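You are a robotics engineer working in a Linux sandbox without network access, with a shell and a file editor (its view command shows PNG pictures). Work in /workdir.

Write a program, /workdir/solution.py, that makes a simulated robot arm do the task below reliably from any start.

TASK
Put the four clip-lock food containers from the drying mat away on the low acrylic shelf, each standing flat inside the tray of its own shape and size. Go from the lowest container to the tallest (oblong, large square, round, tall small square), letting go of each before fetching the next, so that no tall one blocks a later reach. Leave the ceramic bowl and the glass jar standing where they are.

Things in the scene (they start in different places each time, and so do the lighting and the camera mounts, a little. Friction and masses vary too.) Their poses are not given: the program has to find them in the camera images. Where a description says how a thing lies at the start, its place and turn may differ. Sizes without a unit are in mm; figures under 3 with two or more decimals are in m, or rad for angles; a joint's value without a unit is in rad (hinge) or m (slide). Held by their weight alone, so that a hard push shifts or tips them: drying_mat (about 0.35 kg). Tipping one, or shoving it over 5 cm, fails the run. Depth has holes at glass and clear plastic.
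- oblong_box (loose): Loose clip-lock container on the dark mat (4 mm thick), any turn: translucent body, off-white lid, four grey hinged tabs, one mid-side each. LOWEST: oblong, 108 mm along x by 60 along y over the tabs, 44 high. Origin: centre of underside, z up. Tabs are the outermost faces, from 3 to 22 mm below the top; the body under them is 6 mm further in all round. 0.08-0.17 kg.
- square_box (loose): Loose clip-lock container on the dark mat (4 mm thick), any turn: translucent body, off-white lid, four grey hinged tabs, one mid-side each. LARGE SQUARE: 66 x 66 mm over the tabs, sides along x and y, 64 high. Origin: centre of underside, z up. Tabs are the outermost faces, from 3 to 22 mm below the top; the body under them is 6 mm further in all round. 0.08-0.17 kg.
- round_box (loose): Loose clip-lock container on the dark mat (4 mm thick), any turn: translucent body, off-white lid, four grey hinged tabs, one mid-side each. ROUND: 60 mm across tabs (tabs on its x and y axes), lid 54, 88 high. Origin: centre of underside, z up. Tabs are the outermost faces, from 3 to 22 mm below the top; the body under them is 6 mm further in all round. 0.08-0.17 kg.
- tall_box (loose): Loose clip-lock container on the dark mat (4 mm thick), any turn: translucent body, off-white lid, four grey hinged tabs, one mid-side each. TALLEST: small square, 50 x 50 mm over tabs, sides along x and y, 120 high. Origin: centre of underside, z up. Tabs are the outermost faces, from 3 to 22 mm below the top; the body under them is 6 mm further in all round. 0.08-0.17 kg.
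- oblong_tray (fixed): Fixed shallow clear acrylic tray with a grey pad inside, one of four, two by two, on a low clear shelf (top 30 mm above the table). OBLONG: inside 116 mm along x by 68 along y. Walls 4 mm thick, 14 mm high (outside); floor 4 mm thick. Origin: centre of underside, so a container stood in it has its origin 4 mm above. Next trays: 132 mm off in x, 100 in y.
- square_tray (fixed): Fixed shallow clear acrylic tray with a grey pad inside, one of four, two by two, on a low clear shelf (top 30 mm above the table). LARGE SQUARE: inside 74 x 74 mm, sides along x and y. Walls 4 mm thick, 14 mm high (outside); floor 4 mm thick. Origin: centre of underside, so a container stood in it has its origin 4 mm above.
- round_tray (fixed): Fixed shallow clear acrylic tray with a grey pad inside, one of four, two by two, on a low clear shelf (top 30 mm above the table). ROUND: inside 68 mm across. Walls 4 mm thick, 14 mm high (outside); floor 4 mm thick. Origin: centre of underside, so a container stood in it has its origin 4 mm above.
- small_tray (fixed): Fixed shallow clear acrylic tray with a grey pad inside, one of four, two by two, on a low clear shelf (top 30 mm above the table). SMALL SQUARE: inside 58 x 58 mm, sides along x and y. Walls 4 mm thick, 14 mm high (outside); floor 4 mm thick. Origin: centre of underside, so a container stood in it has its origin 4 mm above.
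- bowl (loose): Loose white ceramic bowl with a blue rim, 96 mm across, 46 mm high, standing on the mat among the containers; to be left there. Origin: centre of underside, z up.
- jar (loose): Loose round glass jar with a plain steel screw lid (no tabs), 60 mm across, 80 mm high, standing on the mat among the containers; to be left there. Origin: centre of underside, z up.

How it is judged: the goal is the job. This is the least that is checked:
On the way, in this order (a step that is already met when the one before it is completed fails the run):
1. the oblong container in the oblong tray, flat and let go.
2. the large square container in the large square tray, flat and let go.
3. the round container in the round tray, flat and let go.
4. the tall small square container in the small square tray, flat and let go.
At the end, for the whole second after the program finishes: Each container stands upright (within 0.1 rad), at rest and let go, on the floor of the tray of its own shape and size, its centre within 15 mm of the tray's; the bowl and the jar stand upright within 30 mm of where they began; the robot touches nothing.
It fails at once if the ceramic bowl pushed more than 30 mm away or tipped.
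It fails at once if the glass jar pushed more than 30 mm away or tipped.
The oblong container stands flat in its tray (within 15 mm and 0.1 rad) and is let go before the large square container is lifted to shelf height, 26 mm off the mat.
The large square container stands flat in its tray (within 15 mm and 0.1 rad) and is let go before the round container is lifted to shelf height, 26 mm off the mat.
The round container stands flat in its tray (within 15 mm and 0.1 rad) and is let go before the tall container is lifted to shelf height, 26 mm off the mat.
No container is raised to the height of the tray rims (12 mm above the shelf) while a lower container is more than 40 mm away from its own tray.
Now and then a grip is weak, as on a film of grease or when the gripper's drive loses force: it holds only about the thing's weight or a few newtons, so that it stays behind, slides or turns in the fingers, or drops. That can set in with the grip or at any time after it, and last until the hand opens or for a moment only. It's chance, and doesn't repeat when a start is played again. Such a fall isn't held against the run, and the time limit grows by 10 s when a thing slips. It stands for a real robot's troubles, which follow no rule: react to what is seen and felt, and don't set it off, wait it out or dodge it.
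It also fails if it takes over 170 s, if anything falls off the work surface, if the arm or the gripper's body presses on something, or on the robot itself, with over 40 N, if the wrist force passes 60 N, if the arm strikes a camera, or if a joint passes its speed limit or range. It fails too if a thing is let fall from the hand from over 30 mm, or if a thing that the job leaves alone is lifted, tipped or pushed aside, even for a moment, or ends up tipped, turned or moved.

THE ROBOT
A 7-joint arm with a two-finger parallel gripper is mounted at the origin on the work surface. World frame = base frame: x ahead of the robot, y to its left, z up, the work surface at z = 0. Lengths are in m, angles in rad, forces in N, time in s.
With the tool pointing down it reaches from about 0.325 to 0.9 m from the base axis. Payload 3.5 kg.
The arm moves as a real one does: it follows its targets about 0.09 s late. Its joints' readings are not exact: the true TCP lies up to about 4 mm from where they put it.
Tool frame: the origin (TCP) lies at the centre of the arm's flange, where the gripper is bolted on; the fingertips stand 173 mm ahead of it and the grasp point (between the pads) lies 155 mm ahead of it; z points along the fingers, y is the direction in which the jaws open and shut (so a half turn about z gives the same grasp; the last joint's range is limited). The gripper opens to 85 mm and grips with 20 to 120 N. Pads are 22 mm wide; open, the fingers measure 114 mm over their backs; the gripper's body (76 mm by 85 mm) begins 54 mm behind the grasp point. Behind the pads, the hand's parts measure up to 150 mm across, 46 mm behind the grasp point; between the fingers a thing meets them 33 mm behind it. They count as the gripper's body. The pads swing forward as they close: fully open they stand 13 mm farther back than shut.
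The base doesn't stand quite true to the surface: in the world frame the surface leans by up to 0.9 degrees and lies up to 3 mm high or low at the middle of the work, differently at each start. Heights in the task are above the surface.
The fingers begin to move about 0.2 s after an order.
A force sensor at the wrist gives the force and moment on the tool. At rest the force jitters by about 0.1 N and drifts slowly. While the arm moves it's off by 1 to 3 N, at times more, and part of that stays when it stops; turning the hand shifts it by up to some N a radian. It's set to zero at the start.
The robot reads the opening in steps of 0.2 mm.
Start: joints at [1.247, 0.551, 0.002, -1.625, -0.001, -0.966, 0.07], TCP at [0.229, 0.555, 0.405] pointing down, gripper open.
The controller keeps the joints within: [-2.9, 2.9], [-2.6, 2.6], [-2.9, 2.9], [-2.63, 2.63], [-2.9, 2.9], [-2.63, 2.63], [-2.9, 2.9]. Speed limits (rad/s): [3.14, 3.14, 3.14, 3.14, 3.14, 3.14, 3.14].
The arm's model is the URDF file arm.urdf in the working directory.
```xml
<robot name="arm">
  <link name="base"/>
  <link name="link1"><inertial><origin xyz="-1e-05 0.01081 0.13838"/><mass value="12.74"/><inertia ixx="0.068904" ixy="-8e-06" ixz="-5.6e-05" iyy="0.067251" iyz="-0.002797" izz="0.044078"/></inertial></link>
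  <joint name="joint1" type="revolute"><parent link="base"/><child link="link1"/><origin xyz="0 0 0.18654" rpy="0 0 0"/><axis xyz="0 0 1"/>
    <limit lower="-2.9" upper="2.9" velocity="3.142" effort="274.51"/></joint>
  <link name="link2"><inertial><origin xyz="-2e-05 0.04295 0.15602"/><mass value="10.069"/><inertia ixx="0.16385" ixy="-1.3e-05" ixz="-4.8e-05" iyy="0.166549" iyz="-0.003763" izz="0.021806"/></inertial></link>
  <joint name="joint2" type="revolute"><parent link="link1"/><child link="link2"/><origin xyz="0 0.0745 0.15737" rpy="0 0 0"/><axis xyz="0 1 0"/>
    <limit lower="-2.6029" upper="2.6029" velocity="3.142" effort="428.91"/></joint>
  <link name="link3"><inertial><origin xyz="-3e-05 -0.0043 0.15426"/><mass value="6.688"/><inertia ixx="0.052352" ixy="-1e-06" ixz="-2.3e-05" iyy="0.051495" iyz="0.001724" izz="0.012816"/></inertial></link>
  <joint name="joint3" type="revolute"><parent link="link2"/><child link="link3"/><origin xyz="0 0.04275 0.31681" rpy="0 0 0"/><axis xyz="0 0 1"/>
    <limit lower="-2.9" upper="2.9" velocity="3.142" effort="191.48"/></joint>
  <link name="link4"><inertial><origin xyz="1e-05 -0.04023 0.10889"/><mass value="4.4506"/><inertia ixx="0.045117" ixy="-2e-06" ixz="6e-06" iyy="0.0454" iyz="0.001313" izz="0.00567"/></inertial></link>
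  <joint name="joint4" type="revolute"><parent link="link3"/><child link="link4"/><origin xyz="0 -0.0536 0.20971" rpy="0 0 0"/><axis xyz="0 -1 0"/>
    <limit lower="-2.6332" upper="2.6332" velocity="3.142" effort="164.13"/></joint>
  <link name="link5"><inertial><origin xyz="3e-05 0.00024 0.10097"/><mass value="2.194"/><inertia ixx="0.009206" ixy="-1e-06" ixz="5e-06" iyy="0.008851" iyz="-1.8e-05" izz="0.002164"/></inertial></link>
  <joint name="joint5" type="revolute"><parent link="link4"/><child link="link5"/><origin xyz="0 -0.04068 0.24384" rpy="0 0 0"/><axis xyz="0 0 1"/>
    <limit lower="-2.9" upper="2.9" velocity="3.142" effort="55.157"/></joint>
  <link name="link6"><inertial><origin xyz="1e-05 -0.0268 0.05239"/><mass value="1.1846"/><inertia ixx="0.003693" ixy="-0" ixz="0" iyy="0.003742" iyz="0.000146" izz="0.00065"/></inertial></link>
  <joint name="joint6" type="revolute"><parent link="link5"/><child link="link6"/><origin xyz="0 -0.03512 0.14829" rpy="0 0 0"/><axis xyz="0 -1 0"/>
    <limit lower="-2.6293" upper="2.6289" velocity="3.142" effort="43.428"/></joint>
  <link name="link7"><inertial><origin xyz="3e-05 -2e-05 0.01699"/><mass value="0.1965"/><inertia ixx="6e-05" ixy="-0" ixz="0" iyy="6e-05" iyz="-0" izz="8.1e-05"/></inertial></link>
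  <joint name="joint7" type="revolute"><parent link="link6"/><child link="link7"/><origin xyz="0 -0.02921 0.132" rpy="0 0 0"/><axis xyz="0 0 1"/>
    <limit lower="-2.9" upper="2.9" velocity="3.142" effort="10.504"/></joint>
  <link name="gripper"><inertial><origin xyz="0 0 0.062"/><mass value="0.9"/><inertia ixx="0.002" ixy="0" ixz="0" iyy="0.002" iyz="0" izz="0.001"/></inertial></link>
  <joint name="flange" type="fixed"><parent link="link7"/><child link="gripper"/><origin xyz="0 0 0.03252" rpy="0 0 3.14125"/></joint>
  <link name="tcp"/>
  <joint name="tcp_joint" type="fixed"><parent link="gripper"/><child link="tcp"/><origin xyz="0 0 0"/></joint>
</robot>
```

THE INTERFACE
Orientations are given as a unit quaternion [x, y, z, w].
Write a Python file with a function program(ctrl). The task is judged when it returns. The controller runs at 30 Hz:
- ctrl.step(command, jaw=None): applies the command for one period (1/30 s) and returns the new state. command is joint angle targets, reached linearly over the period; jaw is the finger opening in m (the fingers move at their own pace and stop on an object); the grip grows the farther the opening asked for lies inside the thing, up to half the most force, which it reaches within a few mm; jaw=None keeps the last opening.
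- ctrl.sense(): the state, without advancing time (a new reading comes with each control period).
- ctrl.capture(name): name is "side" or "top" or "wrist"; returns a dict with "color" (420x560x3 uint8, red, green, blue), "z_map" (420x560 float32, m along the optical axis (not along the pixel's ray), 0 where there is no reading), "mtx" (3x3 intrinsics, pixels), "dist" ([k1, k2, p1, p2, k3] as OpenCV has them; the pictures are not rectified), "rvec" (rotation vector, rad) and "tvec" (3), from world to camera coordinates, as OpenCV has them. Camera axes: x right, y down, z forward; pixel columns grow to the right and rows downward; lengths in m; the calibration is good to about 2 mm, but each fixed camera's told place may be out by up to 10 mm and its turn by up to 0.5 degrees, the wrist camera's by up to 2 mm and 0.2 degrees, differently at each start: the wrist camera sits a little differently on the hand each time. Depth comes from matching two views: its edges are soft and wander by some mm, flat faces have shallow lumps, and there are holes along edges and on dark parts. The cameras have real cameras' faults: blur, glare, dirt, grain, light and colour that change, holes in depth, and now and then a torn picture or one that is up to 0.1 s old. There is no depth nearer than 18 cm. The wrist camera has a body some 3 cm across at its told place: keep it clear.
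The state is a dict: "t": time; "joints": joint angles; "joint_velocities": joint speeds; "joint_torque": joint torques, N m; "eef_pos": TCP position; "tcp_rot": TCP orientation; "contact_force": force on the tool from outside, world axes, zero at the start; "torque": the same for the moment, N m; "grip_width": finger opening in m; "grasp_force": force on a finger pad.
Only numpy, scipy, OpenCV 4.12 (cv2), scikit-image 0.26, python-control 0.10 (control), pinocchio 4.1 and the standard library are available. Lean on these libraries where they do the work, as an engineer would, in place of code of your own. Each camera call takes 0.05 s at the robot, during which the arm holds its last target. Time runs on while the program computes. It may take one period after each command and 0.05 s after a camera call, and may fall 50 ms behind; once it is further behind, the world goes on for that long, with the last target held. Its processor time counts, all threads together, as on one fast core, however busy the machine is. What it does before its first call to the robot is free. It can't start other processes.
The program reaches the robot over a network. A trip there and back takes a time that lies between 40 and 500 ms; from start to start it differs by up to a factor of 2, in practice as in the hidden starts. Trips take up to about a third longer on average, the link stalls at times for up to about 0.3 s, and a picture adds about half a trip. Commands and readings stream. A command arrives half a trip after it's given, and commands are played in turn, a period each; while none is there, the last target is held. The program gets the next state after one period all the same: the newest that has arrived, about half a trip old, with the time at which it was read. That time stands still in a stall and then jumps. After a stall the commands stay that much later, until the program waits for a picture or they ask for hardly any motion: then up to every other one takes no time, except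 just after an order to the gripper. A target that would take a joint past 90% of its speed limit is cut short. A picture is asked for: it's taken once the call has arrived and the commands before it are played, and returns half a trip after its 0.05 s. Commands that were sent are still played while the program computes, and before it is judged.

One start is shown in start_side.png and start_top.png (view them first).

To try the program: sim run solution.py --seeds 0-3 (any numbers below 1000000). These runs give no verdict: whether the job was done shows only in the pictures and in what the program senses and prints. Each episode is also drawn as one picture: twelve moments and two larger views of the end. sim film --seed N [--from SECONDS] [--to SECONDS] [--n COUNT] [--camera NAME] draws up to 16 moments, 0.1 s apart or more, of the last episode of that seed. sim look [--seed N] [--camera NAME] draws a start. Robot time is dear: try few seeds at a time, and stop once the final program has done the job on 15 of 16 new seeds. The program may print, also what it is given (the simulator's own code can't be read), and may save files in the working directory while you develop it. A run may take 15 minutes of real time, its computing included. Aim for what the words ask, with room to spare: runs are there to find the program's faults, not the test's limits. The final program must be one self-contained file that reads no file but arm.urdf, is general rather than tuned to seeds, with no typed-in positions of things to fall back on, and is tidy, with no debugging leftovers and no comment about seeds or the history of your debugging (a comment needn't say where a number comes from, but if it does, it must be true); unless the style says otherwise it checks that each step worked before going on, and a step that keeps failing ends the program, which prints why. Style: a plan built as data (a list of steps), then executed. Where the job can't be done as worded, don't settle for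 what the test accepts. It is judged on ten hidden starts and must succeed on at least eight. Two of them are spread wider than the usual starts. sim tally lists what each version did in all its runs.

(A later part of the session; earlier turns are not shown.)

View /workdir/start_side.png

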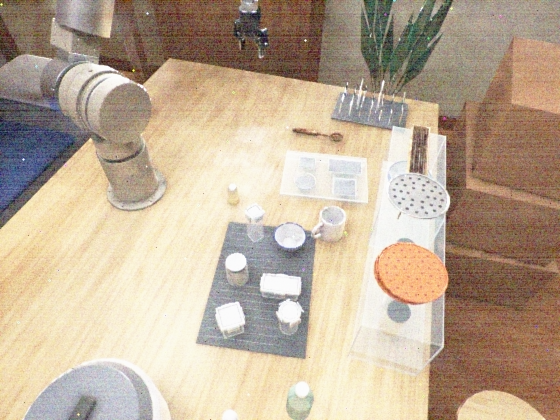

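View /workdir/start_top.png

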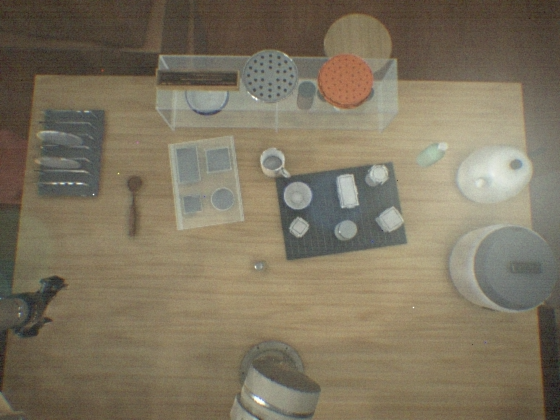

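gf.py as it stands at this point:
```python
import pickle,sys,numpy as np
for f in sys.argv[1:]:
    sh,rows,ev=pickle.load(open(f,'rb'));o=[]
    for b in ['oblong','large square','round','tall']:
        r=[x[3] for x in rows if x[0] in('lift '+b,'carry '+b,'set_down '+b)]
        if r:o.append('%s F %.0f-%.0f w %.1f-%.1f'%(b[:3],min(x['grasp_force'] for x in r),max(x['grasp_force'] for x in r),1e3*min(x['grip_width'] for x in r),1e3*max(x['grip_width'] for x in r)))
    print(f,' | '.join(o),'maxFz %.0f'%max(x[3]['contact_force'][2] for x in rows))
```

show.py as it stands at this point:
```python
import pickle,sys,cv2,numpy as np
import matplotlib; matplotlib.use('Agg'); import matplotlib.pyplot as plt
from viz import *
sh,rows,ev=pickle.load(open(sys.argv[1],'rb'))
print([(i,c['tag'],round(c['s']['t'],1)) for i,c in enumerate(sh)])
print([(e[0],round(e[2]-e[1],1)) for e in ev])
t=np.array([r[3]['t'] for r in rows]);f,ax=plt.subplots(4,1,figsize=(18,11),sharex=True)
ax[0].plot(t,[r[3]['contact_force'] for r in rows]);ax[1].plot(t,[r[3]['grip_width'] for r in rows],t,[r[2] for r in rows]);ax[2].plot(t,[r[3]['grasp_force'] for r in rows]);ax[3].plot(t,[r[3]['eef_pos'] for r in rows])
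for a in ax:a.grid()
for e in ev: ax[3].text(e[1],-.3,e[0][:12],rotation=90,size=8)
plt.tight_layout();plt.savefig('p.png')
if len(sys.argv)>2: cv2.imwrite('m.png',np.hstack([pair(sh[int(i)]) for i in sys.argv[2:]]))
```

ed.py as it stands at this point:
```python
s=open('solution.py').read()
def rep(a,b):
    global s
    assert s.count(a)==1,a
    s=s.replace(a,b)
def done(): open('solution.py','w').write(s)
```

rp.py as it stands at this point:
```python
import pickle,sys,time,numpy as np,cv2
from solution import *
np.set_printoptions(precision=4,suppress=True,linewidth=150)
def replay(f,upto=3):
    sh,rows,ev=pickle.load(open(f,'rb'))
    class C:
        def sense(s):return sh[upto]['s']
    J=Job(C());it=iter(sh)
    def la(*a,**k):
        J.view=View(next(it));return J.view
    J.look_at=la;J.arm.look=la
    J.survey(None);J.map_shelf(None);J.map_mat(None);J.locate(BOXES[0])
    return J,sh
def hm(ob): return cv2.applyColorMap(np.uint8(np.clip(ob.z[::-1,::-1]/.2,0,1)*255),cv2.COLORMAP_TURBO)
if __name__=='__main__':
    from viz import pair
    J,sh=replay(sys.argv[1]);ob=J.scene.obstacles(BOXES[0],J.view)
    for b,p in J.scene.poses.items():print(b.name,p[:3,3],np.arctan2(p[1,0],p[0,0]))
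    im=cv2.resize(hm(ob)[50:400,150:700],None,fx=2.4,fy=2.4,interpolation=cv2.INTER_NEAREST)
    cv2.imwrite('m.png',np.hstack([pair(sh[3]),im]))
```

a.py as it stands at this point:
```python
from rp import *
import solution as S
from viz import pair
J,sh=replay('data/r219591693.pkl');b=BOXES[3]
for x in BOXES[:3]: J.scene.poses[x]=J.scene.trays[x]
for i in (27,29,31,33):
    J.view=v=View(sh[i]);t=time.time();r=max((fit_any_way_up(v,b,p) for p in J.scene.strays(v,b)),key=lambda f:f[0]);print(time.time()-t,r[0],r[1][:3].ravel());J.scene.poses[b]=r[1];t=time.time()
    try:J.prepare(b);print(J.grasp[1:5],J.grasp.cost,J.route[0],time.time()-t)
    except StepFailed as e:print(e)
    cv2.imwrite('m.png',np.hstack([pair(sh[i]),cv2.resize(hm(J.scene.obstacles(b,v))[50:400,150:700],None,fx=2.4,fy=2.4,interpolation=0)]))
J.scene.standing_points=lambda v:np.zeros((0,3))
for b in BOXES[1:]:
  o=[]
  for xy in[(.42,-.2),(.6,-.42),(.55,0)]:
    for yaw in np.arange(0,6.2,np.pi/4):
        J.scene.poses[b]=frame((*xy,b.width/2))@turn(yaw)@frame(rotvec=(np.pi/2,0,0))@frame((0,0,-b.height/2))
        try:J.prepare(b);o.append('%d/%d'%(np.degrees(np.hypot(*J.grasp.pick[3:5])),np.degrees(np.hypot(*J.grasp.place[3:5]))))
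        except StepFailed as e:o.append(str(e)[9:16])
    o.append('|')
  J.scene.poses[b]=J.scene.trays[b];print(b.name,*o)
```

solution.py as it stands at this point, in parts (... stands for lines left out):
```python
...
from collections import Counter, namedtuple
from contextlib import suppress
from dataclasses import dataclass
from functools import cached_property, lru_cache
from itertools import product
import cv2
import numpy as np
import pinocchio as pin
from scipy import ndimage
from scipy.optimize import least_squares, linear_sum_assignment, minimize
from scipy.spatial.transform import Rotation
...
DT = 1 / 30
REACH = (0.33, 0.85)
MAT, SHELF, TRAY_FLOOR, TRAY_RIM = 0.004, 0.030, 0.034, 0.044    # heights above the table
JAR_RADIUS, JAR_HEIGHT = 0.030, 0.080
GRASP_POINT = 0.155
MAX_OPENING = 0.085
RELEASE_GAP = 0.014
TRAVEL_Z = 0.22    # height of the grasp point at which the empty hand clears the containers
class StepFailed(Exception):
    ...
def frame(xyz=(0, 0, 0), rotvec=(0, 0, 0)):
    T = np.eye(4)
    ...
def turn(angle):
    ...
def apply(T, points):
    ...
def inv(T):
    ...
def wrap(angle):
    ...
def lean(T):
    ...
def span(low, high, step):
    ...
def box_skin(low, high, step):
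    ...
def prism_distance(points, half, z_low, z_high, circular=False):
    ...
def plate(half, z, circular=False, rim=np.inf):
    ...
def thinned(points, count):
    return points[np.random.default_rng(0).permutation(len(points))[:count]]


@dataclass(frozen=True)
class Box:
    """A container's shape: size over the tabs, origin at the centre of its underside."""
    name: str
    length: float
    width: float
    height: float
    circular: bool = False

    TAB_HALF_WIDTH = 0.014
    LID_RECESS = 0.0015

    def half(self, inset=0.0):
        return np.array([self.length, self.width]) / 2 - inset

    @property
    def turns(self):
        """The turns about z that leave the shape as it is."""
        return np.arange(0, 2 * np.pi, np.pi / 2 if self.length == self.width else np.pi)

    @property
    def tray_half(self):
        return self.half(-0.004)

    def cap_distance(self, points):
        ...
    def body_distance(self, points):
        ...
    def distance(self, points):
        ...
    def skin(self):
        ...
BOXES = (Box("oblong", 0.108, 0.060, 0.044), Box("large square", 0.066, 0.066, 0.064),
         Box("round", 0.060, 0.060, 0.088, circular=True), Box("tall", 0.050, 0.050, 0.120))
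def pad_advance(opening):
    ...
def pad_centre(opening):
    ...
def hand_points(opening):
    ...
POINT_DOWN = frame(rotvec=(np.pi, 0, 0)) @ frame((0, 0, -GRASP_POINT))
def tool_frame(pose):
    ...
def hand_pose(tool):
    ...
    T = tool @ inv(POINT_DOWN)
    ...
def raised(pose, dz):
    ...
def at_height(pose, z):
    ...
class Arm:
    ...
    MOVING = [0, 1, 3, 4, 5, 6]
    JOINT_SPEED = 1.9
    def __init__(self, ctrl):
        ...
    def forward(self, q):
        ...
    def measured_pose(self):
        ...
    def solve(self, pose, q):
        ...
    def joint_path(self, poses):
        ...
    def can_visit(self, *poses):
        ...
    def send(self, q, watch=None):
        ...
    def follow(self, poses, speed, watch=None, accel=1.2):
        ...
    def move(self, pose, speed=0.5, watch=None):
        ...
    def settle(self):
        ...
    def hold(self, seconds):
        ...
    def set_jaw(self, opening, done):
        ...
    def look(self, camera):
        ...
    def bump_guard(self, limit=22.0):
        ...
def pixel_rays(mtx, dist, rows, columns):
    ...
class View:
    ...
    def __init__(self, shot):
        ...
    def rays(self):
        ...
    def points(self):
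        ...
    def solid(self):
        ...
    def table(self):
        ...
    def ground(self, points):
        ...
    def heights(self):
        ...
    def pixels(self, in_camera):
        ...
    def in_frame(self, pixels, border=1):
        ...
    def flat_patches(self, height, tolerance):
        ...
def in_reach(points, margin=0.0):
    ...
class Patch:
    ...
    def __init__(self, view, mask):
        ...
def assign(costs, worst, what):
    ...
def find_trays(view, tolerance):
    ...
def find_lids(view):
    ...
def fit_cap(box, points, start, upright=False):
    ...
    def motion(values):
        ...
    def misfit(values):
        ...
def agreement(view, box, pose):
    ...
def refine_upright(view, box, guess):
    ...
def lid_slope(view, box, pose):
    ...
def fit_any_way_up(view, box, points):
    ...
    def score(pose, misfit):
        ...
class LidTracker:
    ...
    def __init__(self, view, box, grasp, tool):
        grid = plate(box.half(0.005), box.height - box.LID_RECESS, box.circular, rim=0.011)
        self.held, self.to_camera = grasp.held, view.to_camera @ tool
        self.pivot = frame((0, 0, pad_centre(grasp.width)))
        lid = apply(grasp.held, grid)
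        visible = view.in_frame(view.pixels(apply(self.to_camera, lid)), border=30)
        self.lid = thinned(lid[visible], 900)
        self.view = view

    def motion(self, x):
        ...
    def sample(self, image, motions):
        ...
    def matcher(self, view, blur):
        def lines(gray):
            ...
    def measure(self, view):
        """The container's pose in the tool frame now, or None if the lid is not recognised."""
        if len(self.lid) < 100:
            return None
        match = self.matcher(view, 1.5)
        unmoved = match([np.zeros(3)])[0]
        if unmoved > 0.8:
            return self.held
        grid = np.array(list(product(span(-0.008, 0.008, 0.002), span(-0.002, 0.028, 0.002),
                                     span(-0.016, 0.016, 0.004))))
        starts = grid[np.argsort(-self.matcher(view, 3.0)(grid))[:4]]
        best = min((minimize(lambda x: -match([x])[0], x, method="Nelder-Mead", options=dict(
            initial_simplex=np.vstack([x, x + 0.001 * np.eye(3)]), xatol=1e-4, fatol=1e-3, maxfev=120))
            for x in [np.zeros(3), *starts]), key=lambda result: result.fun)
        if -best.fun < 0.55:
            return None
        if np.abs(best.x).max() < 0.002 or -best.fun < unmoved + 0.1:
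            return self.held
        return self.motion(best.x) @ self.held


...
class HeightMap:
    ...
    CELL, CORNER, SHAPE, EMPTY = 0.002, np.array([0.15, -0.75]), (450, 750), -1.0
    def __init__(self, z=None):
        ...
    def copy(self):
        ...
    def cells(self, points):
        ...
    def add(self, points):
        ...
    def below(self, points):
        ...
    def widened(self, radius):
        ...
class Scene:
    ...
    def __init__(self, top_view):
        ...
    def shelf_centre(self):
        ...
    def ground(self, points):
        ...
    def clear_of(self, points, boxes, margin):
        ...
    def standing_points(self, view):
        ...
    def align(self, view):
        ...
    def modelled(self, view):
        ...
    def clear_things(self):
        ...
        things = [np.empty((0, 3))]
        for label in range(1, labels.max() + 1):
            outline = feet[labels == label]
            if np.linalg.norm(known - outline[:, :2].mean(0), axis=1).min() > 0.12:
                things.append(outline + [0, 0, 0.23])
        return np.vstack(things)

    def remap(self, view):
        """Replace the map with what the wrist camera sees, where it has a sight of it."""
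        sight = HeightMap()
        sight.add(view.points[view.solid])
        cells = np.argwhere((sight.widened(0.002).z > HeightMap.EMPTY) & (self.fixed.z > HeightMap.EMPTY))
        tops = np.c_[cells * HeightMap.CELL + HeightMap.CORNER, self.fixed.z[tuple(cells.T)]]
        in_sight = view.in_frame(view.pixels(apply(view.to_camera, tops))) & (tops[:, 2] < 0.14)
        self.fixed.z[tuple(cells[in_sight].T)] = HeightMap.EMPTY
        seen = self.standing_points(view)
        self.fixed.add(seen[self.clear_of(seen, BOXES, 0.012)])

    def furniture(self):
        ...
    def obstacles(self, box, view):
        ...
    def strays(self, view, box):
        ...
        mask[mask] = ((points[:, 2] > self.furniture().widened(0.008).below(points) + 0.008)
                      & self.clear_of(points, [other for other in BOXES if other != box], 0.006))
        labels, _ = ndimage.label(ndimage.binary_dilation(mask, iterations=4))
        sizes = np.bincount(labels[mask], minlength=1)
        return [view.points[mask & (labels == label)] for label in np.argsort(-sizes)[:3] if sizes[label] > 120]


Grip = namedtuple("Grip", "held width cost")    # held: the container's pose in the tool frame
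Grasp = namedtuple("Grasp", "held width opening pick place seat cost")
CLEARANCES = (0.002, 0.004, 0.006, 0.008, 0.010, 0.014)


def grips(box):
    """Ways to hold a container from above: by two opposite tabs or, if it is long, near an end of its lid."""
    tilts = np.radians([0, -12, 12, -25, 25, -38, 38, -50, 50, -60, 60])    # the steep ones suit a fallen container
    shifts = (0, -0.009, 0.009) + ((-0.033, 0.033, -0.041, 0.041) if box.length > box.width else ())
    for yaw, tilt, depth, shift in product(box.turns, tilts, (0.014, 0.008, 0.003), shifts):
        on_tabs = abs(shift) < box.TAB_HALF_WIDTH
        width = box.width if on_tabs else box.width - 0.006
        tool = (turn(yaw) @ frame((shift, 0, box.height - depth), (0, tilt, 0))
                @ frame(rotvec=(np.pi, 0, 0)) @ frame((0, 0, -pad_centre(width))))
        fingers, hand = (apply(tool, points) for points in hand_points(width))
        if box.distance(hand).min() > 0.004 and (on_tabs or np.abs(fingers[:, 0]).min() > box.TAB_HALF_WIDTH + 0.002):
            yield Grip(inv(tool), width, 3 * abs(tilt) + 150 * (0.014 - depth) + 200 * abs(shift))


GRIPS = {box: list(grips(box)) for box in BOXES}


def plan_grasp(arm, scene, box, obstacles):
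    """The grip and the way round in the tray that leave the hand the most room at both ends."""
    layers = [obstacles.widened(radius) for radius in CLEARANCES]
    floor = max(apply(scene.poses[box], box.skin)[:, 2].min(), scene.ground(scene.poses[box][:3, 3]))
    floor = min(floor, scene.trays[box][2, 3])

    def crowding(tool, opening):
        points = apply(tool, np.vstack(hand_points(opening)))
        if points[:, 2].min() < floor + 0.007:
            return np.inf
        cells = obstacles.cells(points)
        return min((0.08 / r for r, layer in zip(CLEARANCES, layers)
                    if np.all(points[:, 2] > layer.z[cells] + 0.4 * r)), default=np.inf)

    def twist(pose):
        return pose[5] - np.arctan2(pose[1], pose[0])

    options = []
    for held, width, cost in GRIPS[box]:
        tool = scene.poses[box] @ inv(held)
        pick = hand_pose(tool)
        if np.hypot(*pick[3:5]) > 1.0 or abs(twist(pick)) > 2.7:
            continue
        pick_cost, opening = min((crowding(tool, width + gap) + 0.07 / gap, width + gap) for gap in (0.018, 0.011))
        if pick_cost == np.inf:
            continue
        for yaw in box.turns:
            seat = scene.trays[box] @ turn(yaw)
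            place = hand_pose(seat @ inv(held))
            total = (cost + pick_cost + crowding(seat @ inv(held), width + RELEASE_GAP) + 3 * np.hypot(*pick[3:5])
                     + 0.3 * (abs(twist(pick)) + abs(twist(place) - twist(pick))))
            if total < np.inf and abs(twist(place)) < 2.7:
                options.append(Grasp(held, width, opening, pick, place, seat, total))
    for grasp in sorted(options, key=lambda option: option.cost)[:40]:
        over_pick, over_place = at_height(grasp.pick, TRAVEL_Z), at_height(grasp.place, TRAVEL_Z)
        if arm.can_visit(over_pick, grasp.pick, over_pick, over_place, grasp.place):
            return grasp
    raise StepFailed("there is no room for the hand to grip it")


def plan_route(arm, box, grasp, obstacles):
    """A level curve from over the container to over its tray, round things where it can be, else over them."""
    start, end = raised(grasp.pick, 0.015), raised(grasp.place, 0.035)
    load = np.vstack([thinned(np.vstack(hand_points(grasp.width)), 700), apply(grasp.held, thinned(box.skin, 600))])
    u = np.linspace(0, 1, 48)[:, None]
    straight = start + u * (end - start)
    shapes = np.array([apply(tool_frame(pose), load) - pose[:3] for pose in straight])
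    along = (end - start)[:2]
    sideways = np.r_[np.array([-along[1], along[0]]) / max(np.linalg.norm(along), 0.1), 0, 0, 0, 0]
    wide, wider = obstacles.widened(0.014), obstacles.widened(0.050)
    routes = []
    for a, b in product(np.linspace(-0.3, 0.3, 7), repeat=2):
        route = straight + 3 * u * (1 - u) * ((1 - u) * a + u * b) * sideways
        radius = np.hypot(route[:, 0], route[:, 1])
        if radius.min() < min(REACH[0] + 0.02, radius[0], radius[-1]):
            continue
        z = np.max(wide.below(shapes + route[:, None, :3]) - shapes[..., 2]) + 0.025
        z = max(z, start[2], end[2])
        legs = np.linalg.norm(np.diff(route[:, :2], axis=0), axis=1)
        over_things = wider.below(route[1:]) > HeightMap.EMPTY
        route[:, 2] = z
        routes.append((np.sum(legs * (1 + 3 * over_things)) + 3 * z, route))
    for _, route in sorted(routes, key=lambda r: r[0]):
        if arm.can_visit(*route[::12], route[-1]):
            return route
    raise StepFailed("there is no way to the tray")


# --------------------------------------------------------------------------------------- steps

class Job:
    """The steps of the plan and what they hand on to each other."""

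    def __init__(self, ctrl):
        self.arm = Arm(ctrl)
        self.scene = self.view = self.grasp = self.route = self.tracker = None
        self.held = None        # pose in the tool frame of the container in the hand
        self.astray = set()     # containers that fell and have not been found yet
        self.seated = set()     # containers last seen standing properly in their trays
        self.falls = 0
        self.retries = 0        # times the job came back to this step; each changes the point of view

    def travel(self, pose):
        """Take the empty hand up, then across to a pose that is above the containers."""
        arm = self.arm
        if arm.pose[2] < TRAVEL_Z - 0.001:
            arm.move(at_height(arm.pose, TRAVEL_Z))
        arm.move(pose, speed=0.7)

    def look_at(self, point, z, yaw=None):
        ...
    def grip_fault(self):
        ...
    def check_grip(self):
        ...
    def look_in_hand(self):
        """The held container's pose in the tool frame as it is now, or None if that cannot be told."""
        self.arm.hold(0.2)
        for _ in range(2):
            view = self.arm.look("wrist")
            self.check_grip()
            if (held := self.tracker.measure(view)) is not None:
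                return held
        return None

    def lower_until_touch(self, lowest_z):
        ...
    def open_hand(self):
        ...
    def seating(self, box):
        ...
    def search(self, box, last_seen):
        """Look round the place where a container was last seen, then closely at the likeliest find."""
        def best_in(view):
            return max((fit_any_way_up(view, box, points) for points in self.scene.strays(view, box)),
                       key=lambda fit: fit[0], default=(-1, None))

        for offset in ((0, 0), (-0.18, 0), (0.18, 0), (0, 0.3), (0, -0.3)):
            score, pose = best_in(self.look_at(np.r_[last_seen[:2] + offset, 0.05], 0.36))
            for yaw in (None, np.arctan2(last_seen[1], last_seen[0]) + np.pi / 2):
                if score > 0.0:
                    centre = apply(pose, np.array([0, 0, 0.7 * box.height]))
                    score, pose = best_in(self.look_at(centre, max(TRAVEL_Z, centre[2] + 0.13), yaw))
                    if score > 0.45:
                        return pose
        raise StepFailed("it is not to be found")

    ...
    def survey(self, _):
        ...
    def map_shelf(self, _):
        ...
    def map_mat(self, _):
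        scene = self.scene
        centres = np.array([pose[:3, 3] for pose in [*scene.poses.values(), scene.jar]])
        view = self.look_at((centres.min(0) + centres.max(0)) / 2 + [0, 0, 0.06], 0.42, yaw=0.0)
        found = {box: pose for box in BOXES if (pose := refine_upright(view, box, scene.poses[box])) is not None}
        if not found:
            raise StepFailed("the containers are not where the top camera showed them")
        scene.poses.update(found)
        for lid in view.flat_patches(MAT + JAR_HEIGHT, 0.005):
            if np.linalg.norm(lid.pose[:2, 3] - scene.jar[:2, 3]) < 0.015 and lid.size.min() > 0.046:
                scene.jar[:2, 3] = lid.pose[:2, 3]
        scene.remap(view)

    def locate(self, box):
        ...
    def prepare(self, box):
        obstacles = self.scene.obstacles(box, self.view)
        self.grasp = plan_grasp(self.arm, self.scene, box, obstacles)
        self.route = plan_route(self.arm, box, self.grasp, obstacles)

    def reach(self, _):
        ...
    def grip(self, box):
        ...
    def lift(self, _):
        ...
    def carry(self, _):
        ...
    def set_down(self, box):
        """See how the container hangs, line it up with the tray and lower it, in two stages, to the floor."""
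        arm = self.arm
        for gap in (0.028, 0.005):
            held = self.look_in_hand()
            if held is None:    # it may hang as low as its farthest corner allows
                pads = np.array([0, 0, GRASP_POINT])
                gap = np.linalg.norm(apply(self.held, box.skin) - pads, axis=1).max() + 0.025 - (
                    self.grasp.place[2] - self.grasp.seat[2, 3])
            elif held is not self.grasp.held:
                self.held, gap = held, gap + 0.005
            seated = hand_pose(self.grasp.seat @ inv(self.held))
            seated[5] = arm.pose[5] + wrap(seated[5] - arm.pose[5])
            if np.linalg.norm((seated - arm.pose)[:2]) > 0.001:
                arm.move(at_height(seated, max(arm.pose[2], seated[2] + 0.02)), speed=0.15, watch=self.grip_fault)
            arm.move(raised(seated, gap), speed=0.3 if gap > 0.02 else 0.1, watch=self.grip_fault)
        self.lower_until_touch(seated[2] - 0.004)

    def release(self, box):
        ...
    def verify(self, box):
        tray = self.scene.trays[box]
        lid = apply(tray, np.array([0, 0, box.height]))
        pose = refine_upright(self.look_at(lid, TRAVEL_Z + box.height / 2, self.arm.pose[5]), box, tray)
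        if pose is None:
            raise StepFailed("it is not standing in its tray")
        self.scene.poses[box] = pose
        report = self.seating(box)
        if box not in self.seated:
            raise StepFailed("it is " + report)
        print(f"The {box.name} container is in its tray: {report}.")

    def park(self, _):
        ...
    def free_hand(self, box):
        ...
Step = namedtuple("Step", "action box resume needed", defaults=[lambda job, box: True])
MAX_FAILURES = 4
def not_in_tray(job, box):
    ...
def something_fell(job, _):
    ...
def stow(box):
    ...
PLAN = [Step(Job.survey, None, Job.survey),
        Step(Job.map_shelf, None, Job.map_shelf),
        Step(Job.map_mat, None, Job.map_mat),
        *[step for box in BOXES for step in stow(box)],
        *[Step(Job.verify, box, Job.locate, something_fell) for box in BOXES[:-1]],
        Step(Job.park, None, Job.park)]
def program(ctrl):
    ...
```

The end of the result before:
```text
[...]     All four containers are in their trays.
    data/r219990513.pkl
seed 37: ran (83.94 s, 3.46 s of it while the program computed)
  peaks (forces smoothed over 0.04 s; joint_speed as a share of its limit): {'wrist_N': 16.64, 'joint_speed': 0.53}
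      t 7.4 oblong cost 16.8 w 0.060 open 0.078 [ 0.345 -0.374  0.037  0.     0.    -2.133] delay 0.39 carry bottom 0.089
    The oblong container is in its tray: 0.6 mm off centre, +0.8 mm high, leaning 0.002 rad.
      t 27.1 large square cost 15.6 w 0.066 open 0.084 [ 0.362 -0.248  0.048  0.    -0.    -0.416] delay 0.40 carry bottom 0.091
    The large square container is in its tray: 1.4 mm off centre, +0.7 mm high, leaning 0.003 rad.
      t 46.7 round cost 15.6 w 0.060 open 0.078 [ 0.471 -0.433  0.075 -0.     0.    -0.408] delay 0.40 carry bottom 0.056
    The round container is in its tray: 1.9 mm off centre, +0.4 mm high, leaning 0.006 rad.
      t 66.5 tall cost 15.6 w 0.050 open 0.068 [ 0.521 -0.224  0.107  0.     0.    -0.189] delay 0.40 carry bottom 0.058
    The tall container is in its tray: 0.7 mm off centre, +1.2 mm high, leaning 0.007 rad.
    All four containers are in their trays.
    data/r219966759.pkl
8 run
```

```bash
cd /workdir; python gf.py data/r2198*.pkl data/r2199*.pkl; python show.py data/r219752166.pkl 12 13 15 19 | head -1;  python show.py data/r219969774.pkl >/dev/null
```

View /workdir/m.png

View /workdir/p.png

```text
data/r219849191.pkl obl F 64-66 w 58.7-58.7 | lar F 63-67 w 65.5-65.7 | rou F 61-64 w 60.3-60.5 | tal F 61-63 w 50.1-50.1 maxFz 17
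data/r219850958.pkl obl F 63-65 w 59.1-59.1 | lar F 63-67 w 65.3-65.5 | rou F 64-65 w 59.5-59.5 | tal F 60-62 w 49.9-50.1 maxFz 13
data/r219856862.pkl obl F 9-79 w 58.7-59.9 | lar F 65-68 w 64.7-64.7 | rou F 61-64 w 61.4-61.6 | tal F 62-63 w 49.3-49.3 maxFz 15
data/r219859612.pkl obl F 63-66 w 59.1-59.1 | lar F 65-67 w 65.1-65.3 | rou F 62-64 w 60.7-60.7 | tal F 61-70 w 48.9-49.3 maxFz 13
data/r219955977.pkl obl F 63-66 w 59.1-59.1 | lar F 9-84 w 64.9-65.9 | rou F 61-65 w 60.9-60.9 | tal F 62-64 w 49.3-49.3 maxFz 14
data/r219966759.pkl obl F 63-66 w 59.1-59.1 | lar F 63-67 w 65.7-65.9 | rou F 62-64 w 61.6-61.6 | tal F 61-63 w 50.5-50.8 maxFz 17
data/r219969774.pkl obl F 0-66 w 59.1-73.2 | lar F 66-67 w 65.3-65.3 | rou F 63-66 w 61.6-61.6 | tal F 61-63 w 49.3-49.3 maxFz 16
data/r219990513.pkl obl F 62-64 w 52.6-52.8 | lar F 23-66 w 65.1-65.7 | rou F 0-65 w 59.9-73.8 | tal F 61-63 w 49.3-49.3 maxFz 12
[(0, 'survey ', 0.2), (1, 'map_shelf ', 2.7), (2, 'map_mat ', 5.1), (3, 'locate oblong', 7.2), (4, 'grip oblong', 11.8), (5, 'lift oblong', 12.6), (6, 'set_down oblong', 15.7), (7, 'set_down oblong', 16.4), (8, 'verify oblong', 21.7), (9, 'locate large square', 24.2), (10, 'grip large square', 29.5), (11, 'lift large square', 30.2), (12, 'locate large square', 35.6), (13, 'locate large square', 37.5), (14, 'locate large square', 40.3), (15, 'locate large square', 42.2), (16, 'locate large square', 45.8), (17, 'locate large square', 47.4), (18, 'locate large square', 50.0), (19, 'locate large square', 51.7)]
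```

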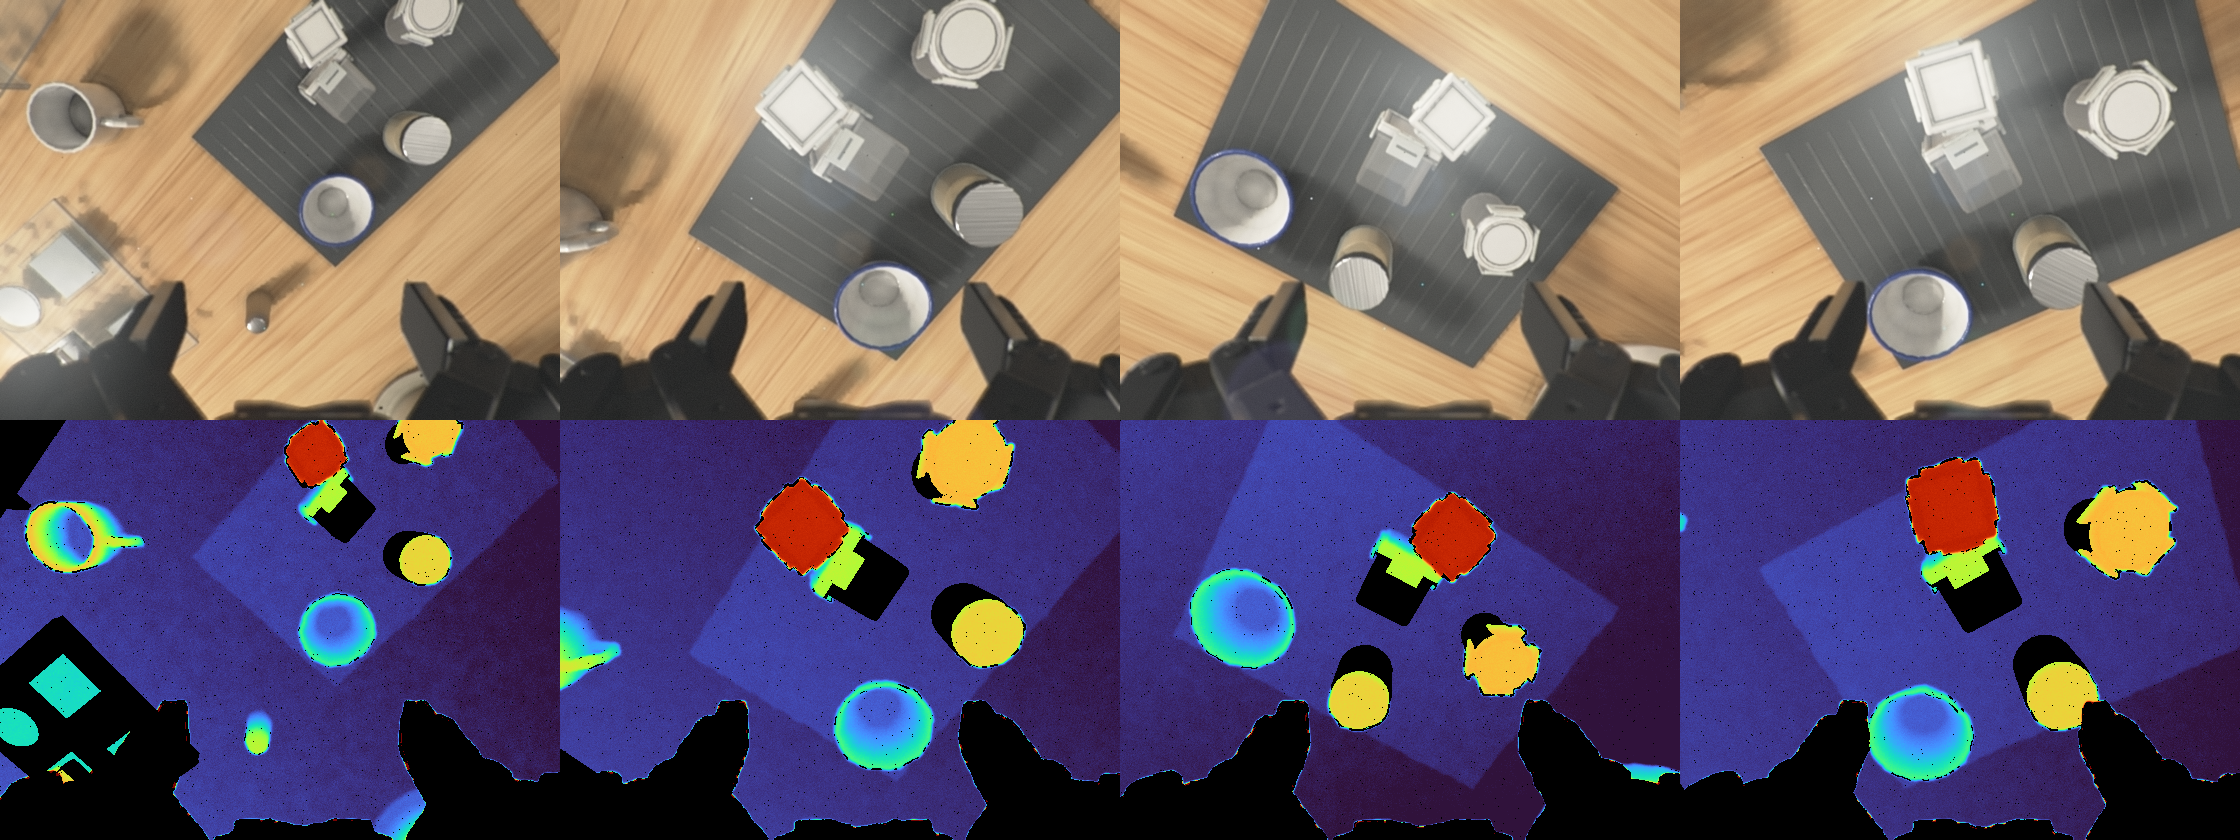

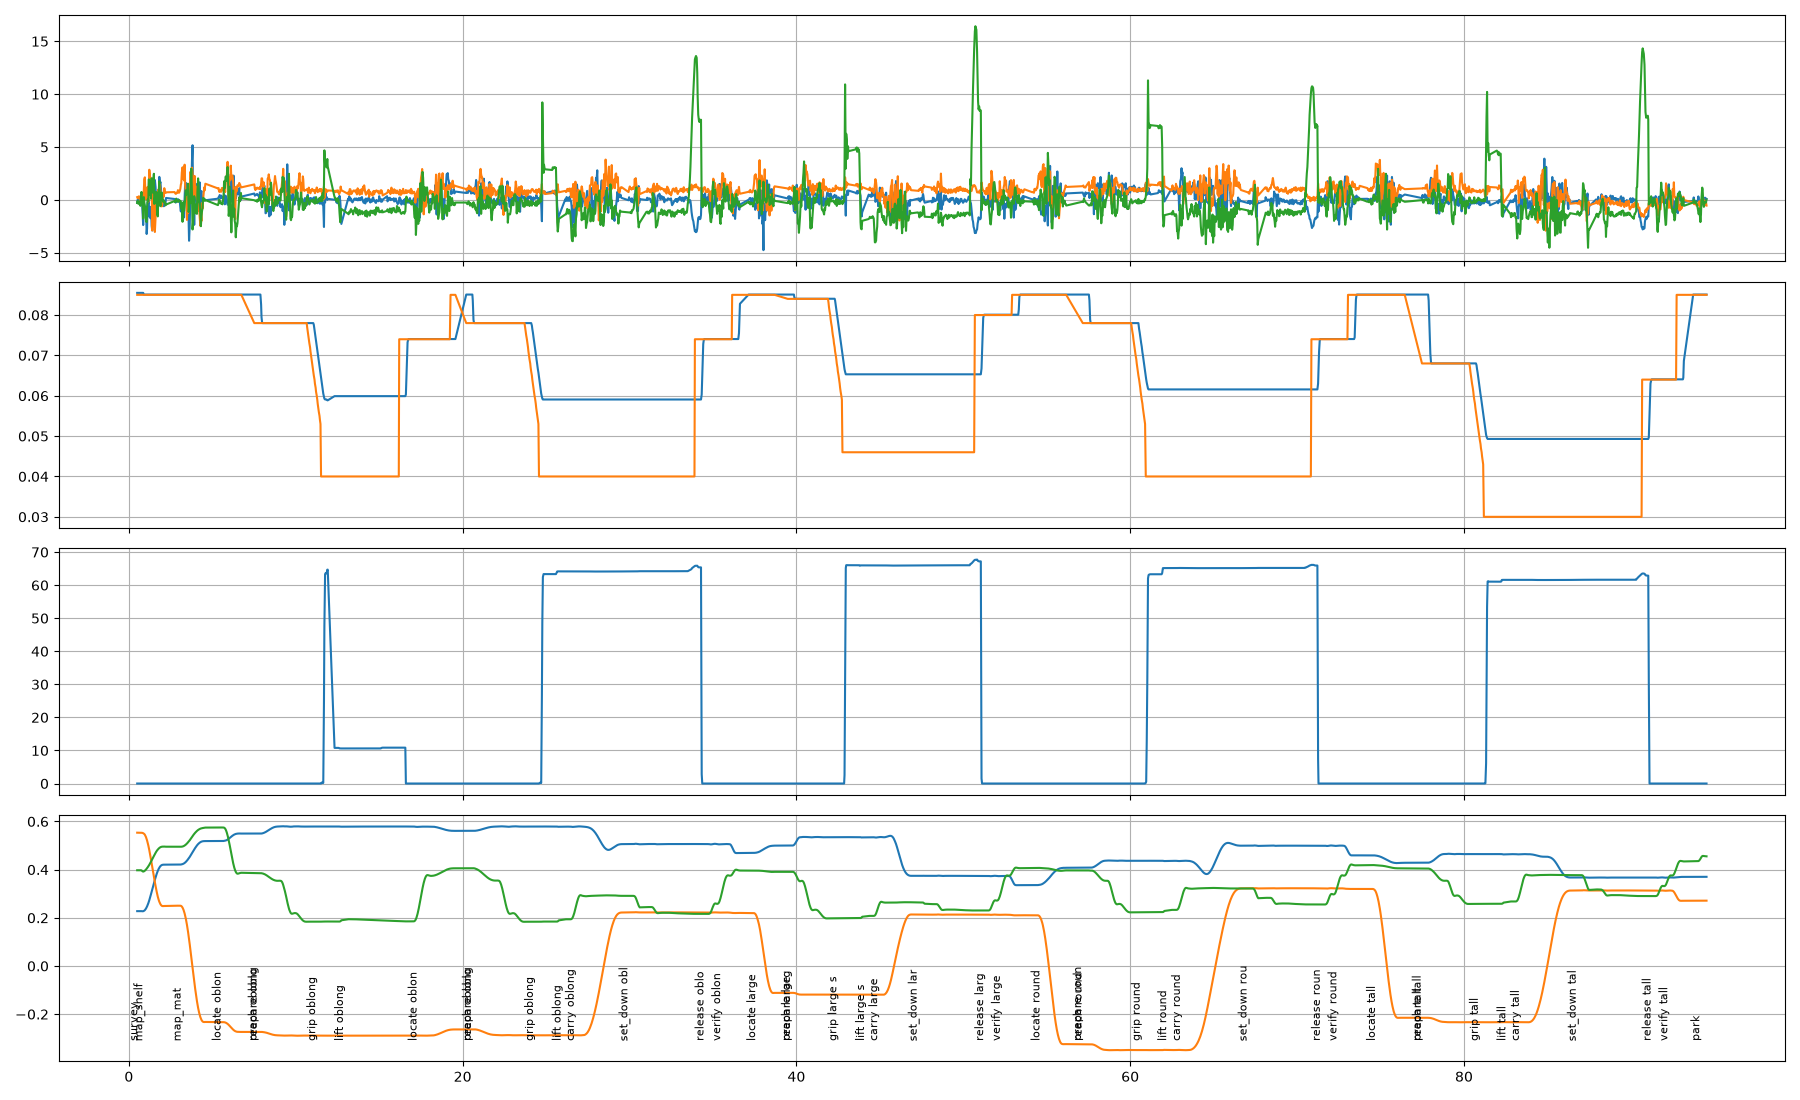

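```bash
cd /workdir; python - <<'E'
from ed import *
import ed
a=ed.s.index('Grip = namedtuple'); b=ed.s.index('def plan_route')
ed.s=ed.s[:a]+'''Grip = namedtuple("Grip", "held width cost")    # held: the container's pose in the tool frame
Grasp = namedtuple("Grasp", "held width opening pick place seat cost")    # seat: where the container goes
CLEARANCES = (0.002, 0.004, 0.006, 0.008, 0.010, 0.014)


def make_grip(box, yaw, tilt, depth, shift, width, cost):
    """A grip with the pads `depth` below the top and `shift` off the axis, or None if the hand would foul."""
    tool = (turn(yaw) @ frame((shift, 0, box.height - depth), (0, tilt, 0))
            @ frame(rotvec=(np.pi, 0, 0)) @ frame((0, 0, -pad_centre(width))))
    fingers, hand = (box.distance(apply(tool, points)).min() for points in hand_points(width + 0.003))
    return Grip(inv(tool), width, cost) if hand > 0.004 and fingers > -0.0005 else None


def top_grips(box):
    """Grips that can stand a container in its tray: by two tabs or, if it is long, near an end of its lid."""
    tilts = np.radians([0, -12, 12, -25, 25, -38, 38, -50, 50, -60, 60])    # the steep ones suit a fallen container
    shifts = (0, -0.009, 0.009) + ((-0.033, 0.033, -0.041, 0.041) if box.length > box.width else ())
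    for yaw, tilt, depth, shift in product(box.turns, tilts, (0.014, 0.008, 0.003), shifts):
        cost = 3 * abs(tilt) + 150 * (0.014 - depth) + 200 * abs(shift)
        width = box.width if abs(shift) < box.TAB_HALF_WIDTH else box.width - 0.006
        yield make_grip(box, yaw, tilt, depth, shift, width, cost)
        if box.circular and abs(tilt) > 0.6:    # it may lie on the corners of two tabs
            yield make_grip(box, yaw + np.pi / 4, tilt, depth, shift, width + 0.002, cost + 10)


def side_grips(box):
    """Grips across a container that lies on its side."""
    depths = [0.014, *np.arange(0.040, box.height - 0.012, 0.014)]
    for yaw, tilt, depth, shift, side in product(box.rolls, np.radians([90, 70, 110, 125]), depths,
                                                 (0.006, 0.013), (1, -1)):
        width = box.width if depth < 0.022 else box.width - 0.012
        yield make_grip(box, yaw, side * tilt, depth, side * shift, width, 100 * abs(depth - box.height / 2))


TOP_GRIPS, SIDE_GRIPS = ({box: list(filter(None, grips(box))) for box in BOXES} for grips in (top_grips, side_grips))


def lowest(box, pose):
    return apply(pose, box.skin)[:, 2].min()


class GraspPlanner:
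    """Chooses how to take one container, and where to, among the obstacles."""

    def __init__(self, arm, scene, box, obstacles):
        self.arm, self.scene, self.box, self.obstacles = arm, scene, box, obstacles
        self.layers = [obstacles.widened(radius).z for radius in CLEARANCES]

    def crowding(self, tool, opening, floor):
        """A cost that grows as the hand comes nearer to things; infinite if it would touch."""
        points = apply(tool, np.vstack(hand_points(opening)))
        if points[:, 2].min() < floor + 0.007:
            return np.inf
        cells = self.obstacles.cells(points)
        return min((0.08 / r for r, layer in zip(CLEARANCES, self.layers)
                    if np.all(points[:, 2] > layer[cells] + 0.4 * r)), default=np.inf)

    def best(self, pose, grips, seats):
        """The grip and seat that leave the hand the most room at both ends, or None."""
        def twist(hand):
            return hand[5] - np.arctan2(hand[1], hand[0])

        floor = max(lowest(self.box, pose), self.scene.ground(pose[:3, 3]))
        seat_floor = min(lowest(self.box, seat) for seat in seats)
        options = []
        for held, width, cost in grips:
            tool = pose @ inv(held)
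            if tool[2, 2] > -0.54 or abs(twist(pick := hand_pose(tool))) > 2.7:
                continue
            pick_cost, opening = min((self.crowding(tool, width + gap, floor) + 0.07 / gap, width + gap)
                                     for gap in (0.018, 0.011))
            for seat in seats if pick_cost < np.inf else ():
                place = hand_pose(seat @ inv(held))
                total = (cost + pick_cost + self.crowding(seat @ inv(held), width + RELEASE_GAP, seat_floor)
                         + 3 * np.hypot(*pick[3:5]) + 0.3 * (abs(twist(pick)) + abs(twist(place) - twist(pick))))
                if total < np.inf and abs(twist(place)) < 2.7 and np.hypot(*place[3:5]) < 1.1:
                    options.append(Grasp(held, width, opening, pick, place, seat, total))
        for grasp in sorted(options, key=lambda option: option.cost)[:40]:
            over_pick, over_place = at_height(grasp.pick, TRAVEL_Z), at_height(grasp.place, TRAVEL_Z)
            if self.arm.can_visit(over_pick, grasp.pick, over_pick, over_place, grasp.place):
                return grasp
        return None

    def to_tray(self, pose):
        tray = self.scene.trays[self.box]
        return self.best(pose, TOP_GRIPS[self.box], [tray @ turn(yaw) for yaw in self.box.turns])

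    def to_open_ground(self, pose):
        """For a fallen container that cannot be stood up where it lies: lay it where it can be."""
        box = self.box
        room = ndimage.distance_transform_edt(self.obstacles.z == HeightMap.EMPTY) * HeightMap.CELL
        spots = np.array([(r * np.cos(a), r * np.sin(a), 0)
                          for r, a in product(span(0.42, 0.66, 0.04), span(-0.8, 0.8, 0.08))])
        merit = np.minimum(room[self.obstacles.cells(spots)], 0.13) - 0.05 * np.linalg.norm(spots - pose[:3, 3], axis=1)
        heading = np.arctan2(pose[1, 2], pose[0, 2])
        for spot, swing in product(spots[np.argsort(-merit)[:3]], np.radians([0, 45, -45, 90, -90, 135, -135, 180])):
            lying = (frame(spot) @ turn(heading + swing) @ frame(rotvec=(0, np.pi / 2 - 0.004 / box.height, 0))
                     @ frame((0, 0, -0.6 * box.height)))
            seats = [lying @ turn(roll) for roll in box.rolls]
            seats = [frame((0, 0, self.scene.ground(spot) + MAT / 2 - lowest(box, seat))) @ seat for seat in seats]
            if self.to_tray(seats[0]) and (grasp := self.best(pose, SIDE_GRIPS[box], seats)):
                return grasp
        return None


'''+ed.s[b:]
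rep('''    @property
    def tray_half''','''    @property
    def rolls(self):
        """The turns about z at which it can lie on its side."""
        return np.arange(0, 2 * np.pi, np.pi / 4) if self.circular else self.turns

    @property
    def tray_half''')
rep('''        self.grasp = plan_grasp(self.arm, self.scene, box, obstacles)
''','''        planner, pose = GraspPlanner(self.arm, self.scene, box, obstacles), self.scene.poses[box]
        grasp = planner.to_tray(pose) or (planner.to_open_ground(pose) if lean(pose) > 0.7 else None)
        if grasp is None:
            raise StepFailed("there is no room for the hand to grip it")
        self.grasp = grasp
''')
rep('''        z = np.max(wide.below(shapes + route[:, None, :3]) - shapes[..., 2]) + 0.025''','''        z = np.max(np.maximum(wide.below(shapes + route[:, None, :3]), MAT) - shapes[..., 2]) + 0.025''')
rep('"there is no way to the tray"','"there is no way to carry it"')
rep("A level curve from over the container to over its tray, round things where it can be, else over them.","A level curve from over the container to over its seat: round things if it can be, else over them.")
rep('''        self.lid = thinned(lid[visible], 900)
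''','''        self.lid = thinned(lid[visible], 900)
        sight = inv(self.to_camera)[:3, 3] - lid.mean(0)
        self.blind = len(self.lid) < 100 or grasp.held[:3, 2] @ sight < 0.25 * np.linalg.norm(sight)
''')
rep('''        if len(self.lid) < 100:
            return None
''','')
rep('''        self.arm.hold(0.2)
        for _ in range(2):''','''        self.arm.hold(0.2)
        for _ in range(0 if self.tracker.blind else 2):''')
rep('''            if held is None:    # it may hang as low as its farthest corner allows
                pads = np.array([0, 0, GRASP_POINT])
                gap = np.linalg.norm(apply(self.held, box.skin) - pads, axis=1).max() + 0.025 - (
                    self.grasp.place[2] - self.grasp.seat[2, 3])
''','''            if self.tracker.blind:
                gap = max(gap, 0.020)
            elif held is None:    # it may hang as low as its farthest corner allows
                corner = np.linalg.norm(apply(self.held, box.skin) - [0, 0, GRASP_POINT], axis=1).max()
                gap = corner + 0.025 - (self.grasp.place[2] - lowest(box, self.grasp.seat))
''')
rep('''        tray = self.scene.trays[box]
        lid = apply(tray''','''        if lean(self.scene.poses[box]) > 1.2:
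            raise StepFailed("it lies on open ground and has yet to be stood up")
        tray = self.scene.trays[box]
        lid = apply(tray''')
rep('''        def best_in(view):
''','''        def best_in(view):
            self.scene.refresh(view, [other for other in BOXES if other != box])
''')
rep('''        found = {box: pose for box in BOXES if (pose := refine_upright(view, box, scene.poses[box])) is not None}
        if not found:
            raise StepFailed("the containers are not where the top camera showed them")
        scene.poses.update(found)
''','''        if not scene.refresh(view, BOXES):
            raise StepFailed("the containers are not where the top camera showed them")
''')
rep('''    def remap(self, view):''','''    def refresh(self, view, boxes):
        """Correct the poses of those containers that show well in the view; tell if there were any."""
        found = {box: pose for box in boxes if (pose := refine_upright(view, box, self.poses[box])) is not None}
        self.poses.update(found)
        return bool(found)

    def remap(self, view):''')
done()
E
cat > a.py <<'E'
from rp import *
import solution as S
print({b.name:(len(TOP_GRIPS[b]),len(SIDE_GRIPS[b])) for b in BOXES})
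def desc(g): return 'w%.0f %d/%d c%.0f %s'%(g.width*1e3,np.degrees(np.hypot(*g.pick[3:5])),np.degrees(np.hypot(*g.place[3:5])),g.cost,'open' if lean(g.seat)>1 else 'tray')
for f,k,I in(('data/r219591693.pkl',3,(27,31)),('data/r219752166.pkl',1,(13,19))):
  J,sh=replay(f);b=BOXES[k]
  for x in BOXES[:k]: J.scene.poses[x]=J.scene.trays[x]
  for i in I:
    J.view=v=View(sh[i]);J.scene.refresh(v,[o for o in BOXES if o!=b]);R=[fit_any_way_up(v,b,p) for p in J.scene.strays(v,b)];r=max(R,key=lambda f:f[0]);print([x[0] for x in R]);J.scene.poses[b]=r[1];t=time.time()
    try:J.prepare(b);print(desc(J.grasp),J.grasp.pick,J.grasp.place,time.time()-t)
    except StepFailed as e:print(e,time.time()-t)
J,sh=replay('data/r219591693.pkl');J.scene.standing_points=lambda v:np.zeros((0,3))
J.scene.poses[BOXES[0]]=J.scene.trays[BOXES[0]]
for b in BOXES[1:]:
  for xy in[(.36,-.18),(.6,-.42),(.55,0)]:
    o=[];T=0
    for yaw in np.arange(0,6.2,np.pi/3):
        J.scene.poses[b]=frame((*xy,b.width/2))@turn(yaw)@frame(rotvec=(np.pi/2,0,0))@frame((0,0,-b.height/2))@turn(np.pi/4*(b.circular and xy[1]!=0));t=time.time()
        try:J.prepare(b);o.append(desc(J.grasp))
        except StepFailed as e:o.append(str(e)[9:16])
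        T=max(T,time.time()-t)
    print(b.name,' | '.join(o),round(T,1))
  J.scene.poses[b]=J.scene.trays[b]
for f in ['data/r2187174.pkl','data/r2187878.pkl','data/r2191440.pkl']:
    J,sh=replay(f);J.prepare(BOXES[0]);print(desc(J.grasp))
E
python a.py
```

```text
{'oblong': (238, 0), 'large square': (220, 24), 'round': (364, 288), 'tall': (308, 216)}
[np.float64(0.6065978961271616)]
w38 2/1 c17 open [ 0.3886 -0.014   0.0318  0.0384 -0.0002 -1.4852] [ 0.4085 -0.1062  0.034   0.0332  0.0029 -1.4851] 0.45270824432373047
[np.float64(0.6524095074575805)]
w38 1/1 c17 open [ 0.3989 -0.0127  0.0325  0.0271 -0.0191 -1.3073] [ 0.4048 -0.1054  0.034   0.0289 -0.0166 -2.0924] 0.5808730125427246
[np.float64(0.6589269283448045)]
w54 10/3 c22 open [ 0.4864 -0.259   0.036   0.0168 -0.1824  0.0478] [ 0.5111 -0.0528  0.0359  0.0462 -0.0421  0.8324] 0.34082865715026855
[np.float64(0.7487884650280281)]
w54 8/3 c24 open [ 0.4857 -0.2605  0.0371  0.0187 -0.1441  0.0373] [ 0.511  -0.0527  0.0359  0.0458 -0.0426  0.8217] 0.34985852241516113
large square w66 39/50 c23 tray | w54 0/3 c16 open | w54 0/3 c17 open | w54 0/3 c17 open | w54 0/3 c16 open | w66 52/38 c23 tray 0.7
large square w54 0/3 c25 open | no room | no room | w66 0/3 c18 open | w66 30/60 c24 tray | w66 30/60 c26 tray 1.3
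large square w66 52/38 c23 tray | w66 30/60 c39 tray | w54 0/3 c17 open | w66 39/50 c23 tray | w66 40/50 c24 tray | w66 30/60 c38 tray 0.5
round w62 39/49 c35 tray | w62 52/38 c31 tray | w48 0/2 c16 open | w48 0/2 c16 open | w48 0/2 c16 open | w62 52/38 c32 tray 0.6
round w48 0/2 c21 open | w48 19/22 c19 open | w48 0/2 c28 open | w48 19/17 c17 open | w62 29/59 c35 tray | w62 29/59 c40 tray 0.5
round w60 30/60 c22 tray | w48 0/2 c16 open | w48 0/2 c16 open | w60 39/50 c22 tray | w60 30/60 c23 tray | w60 30/60 c56 tray 0.4
tall w50 30/60 c22 tray | w50 30/60 c22 tray | w50 30/60 c22 tray | w50 30/60 c23 tray | w38 0/1 c16 open | w50 30/60 c23 tray 0.6
tall w38 20/21 c19 open | w38 20/21 c20 open | w38 0/1 c19 open | w38 19/18 c18 open | w50 30/60 c23 tray | w50 0/1 c20 open 0.5
tall w50 30/60 c22 tray | w38 0/1 c16 open | w38 0/1 c16 open | w50 39/50 c22 tray | w50 30/60 c24 tray | w50 30/60 c24 tray 0.5
w54 11/12 c28 tray
w54 0/0 c23 tray
w54 24/25 c28 tray
```

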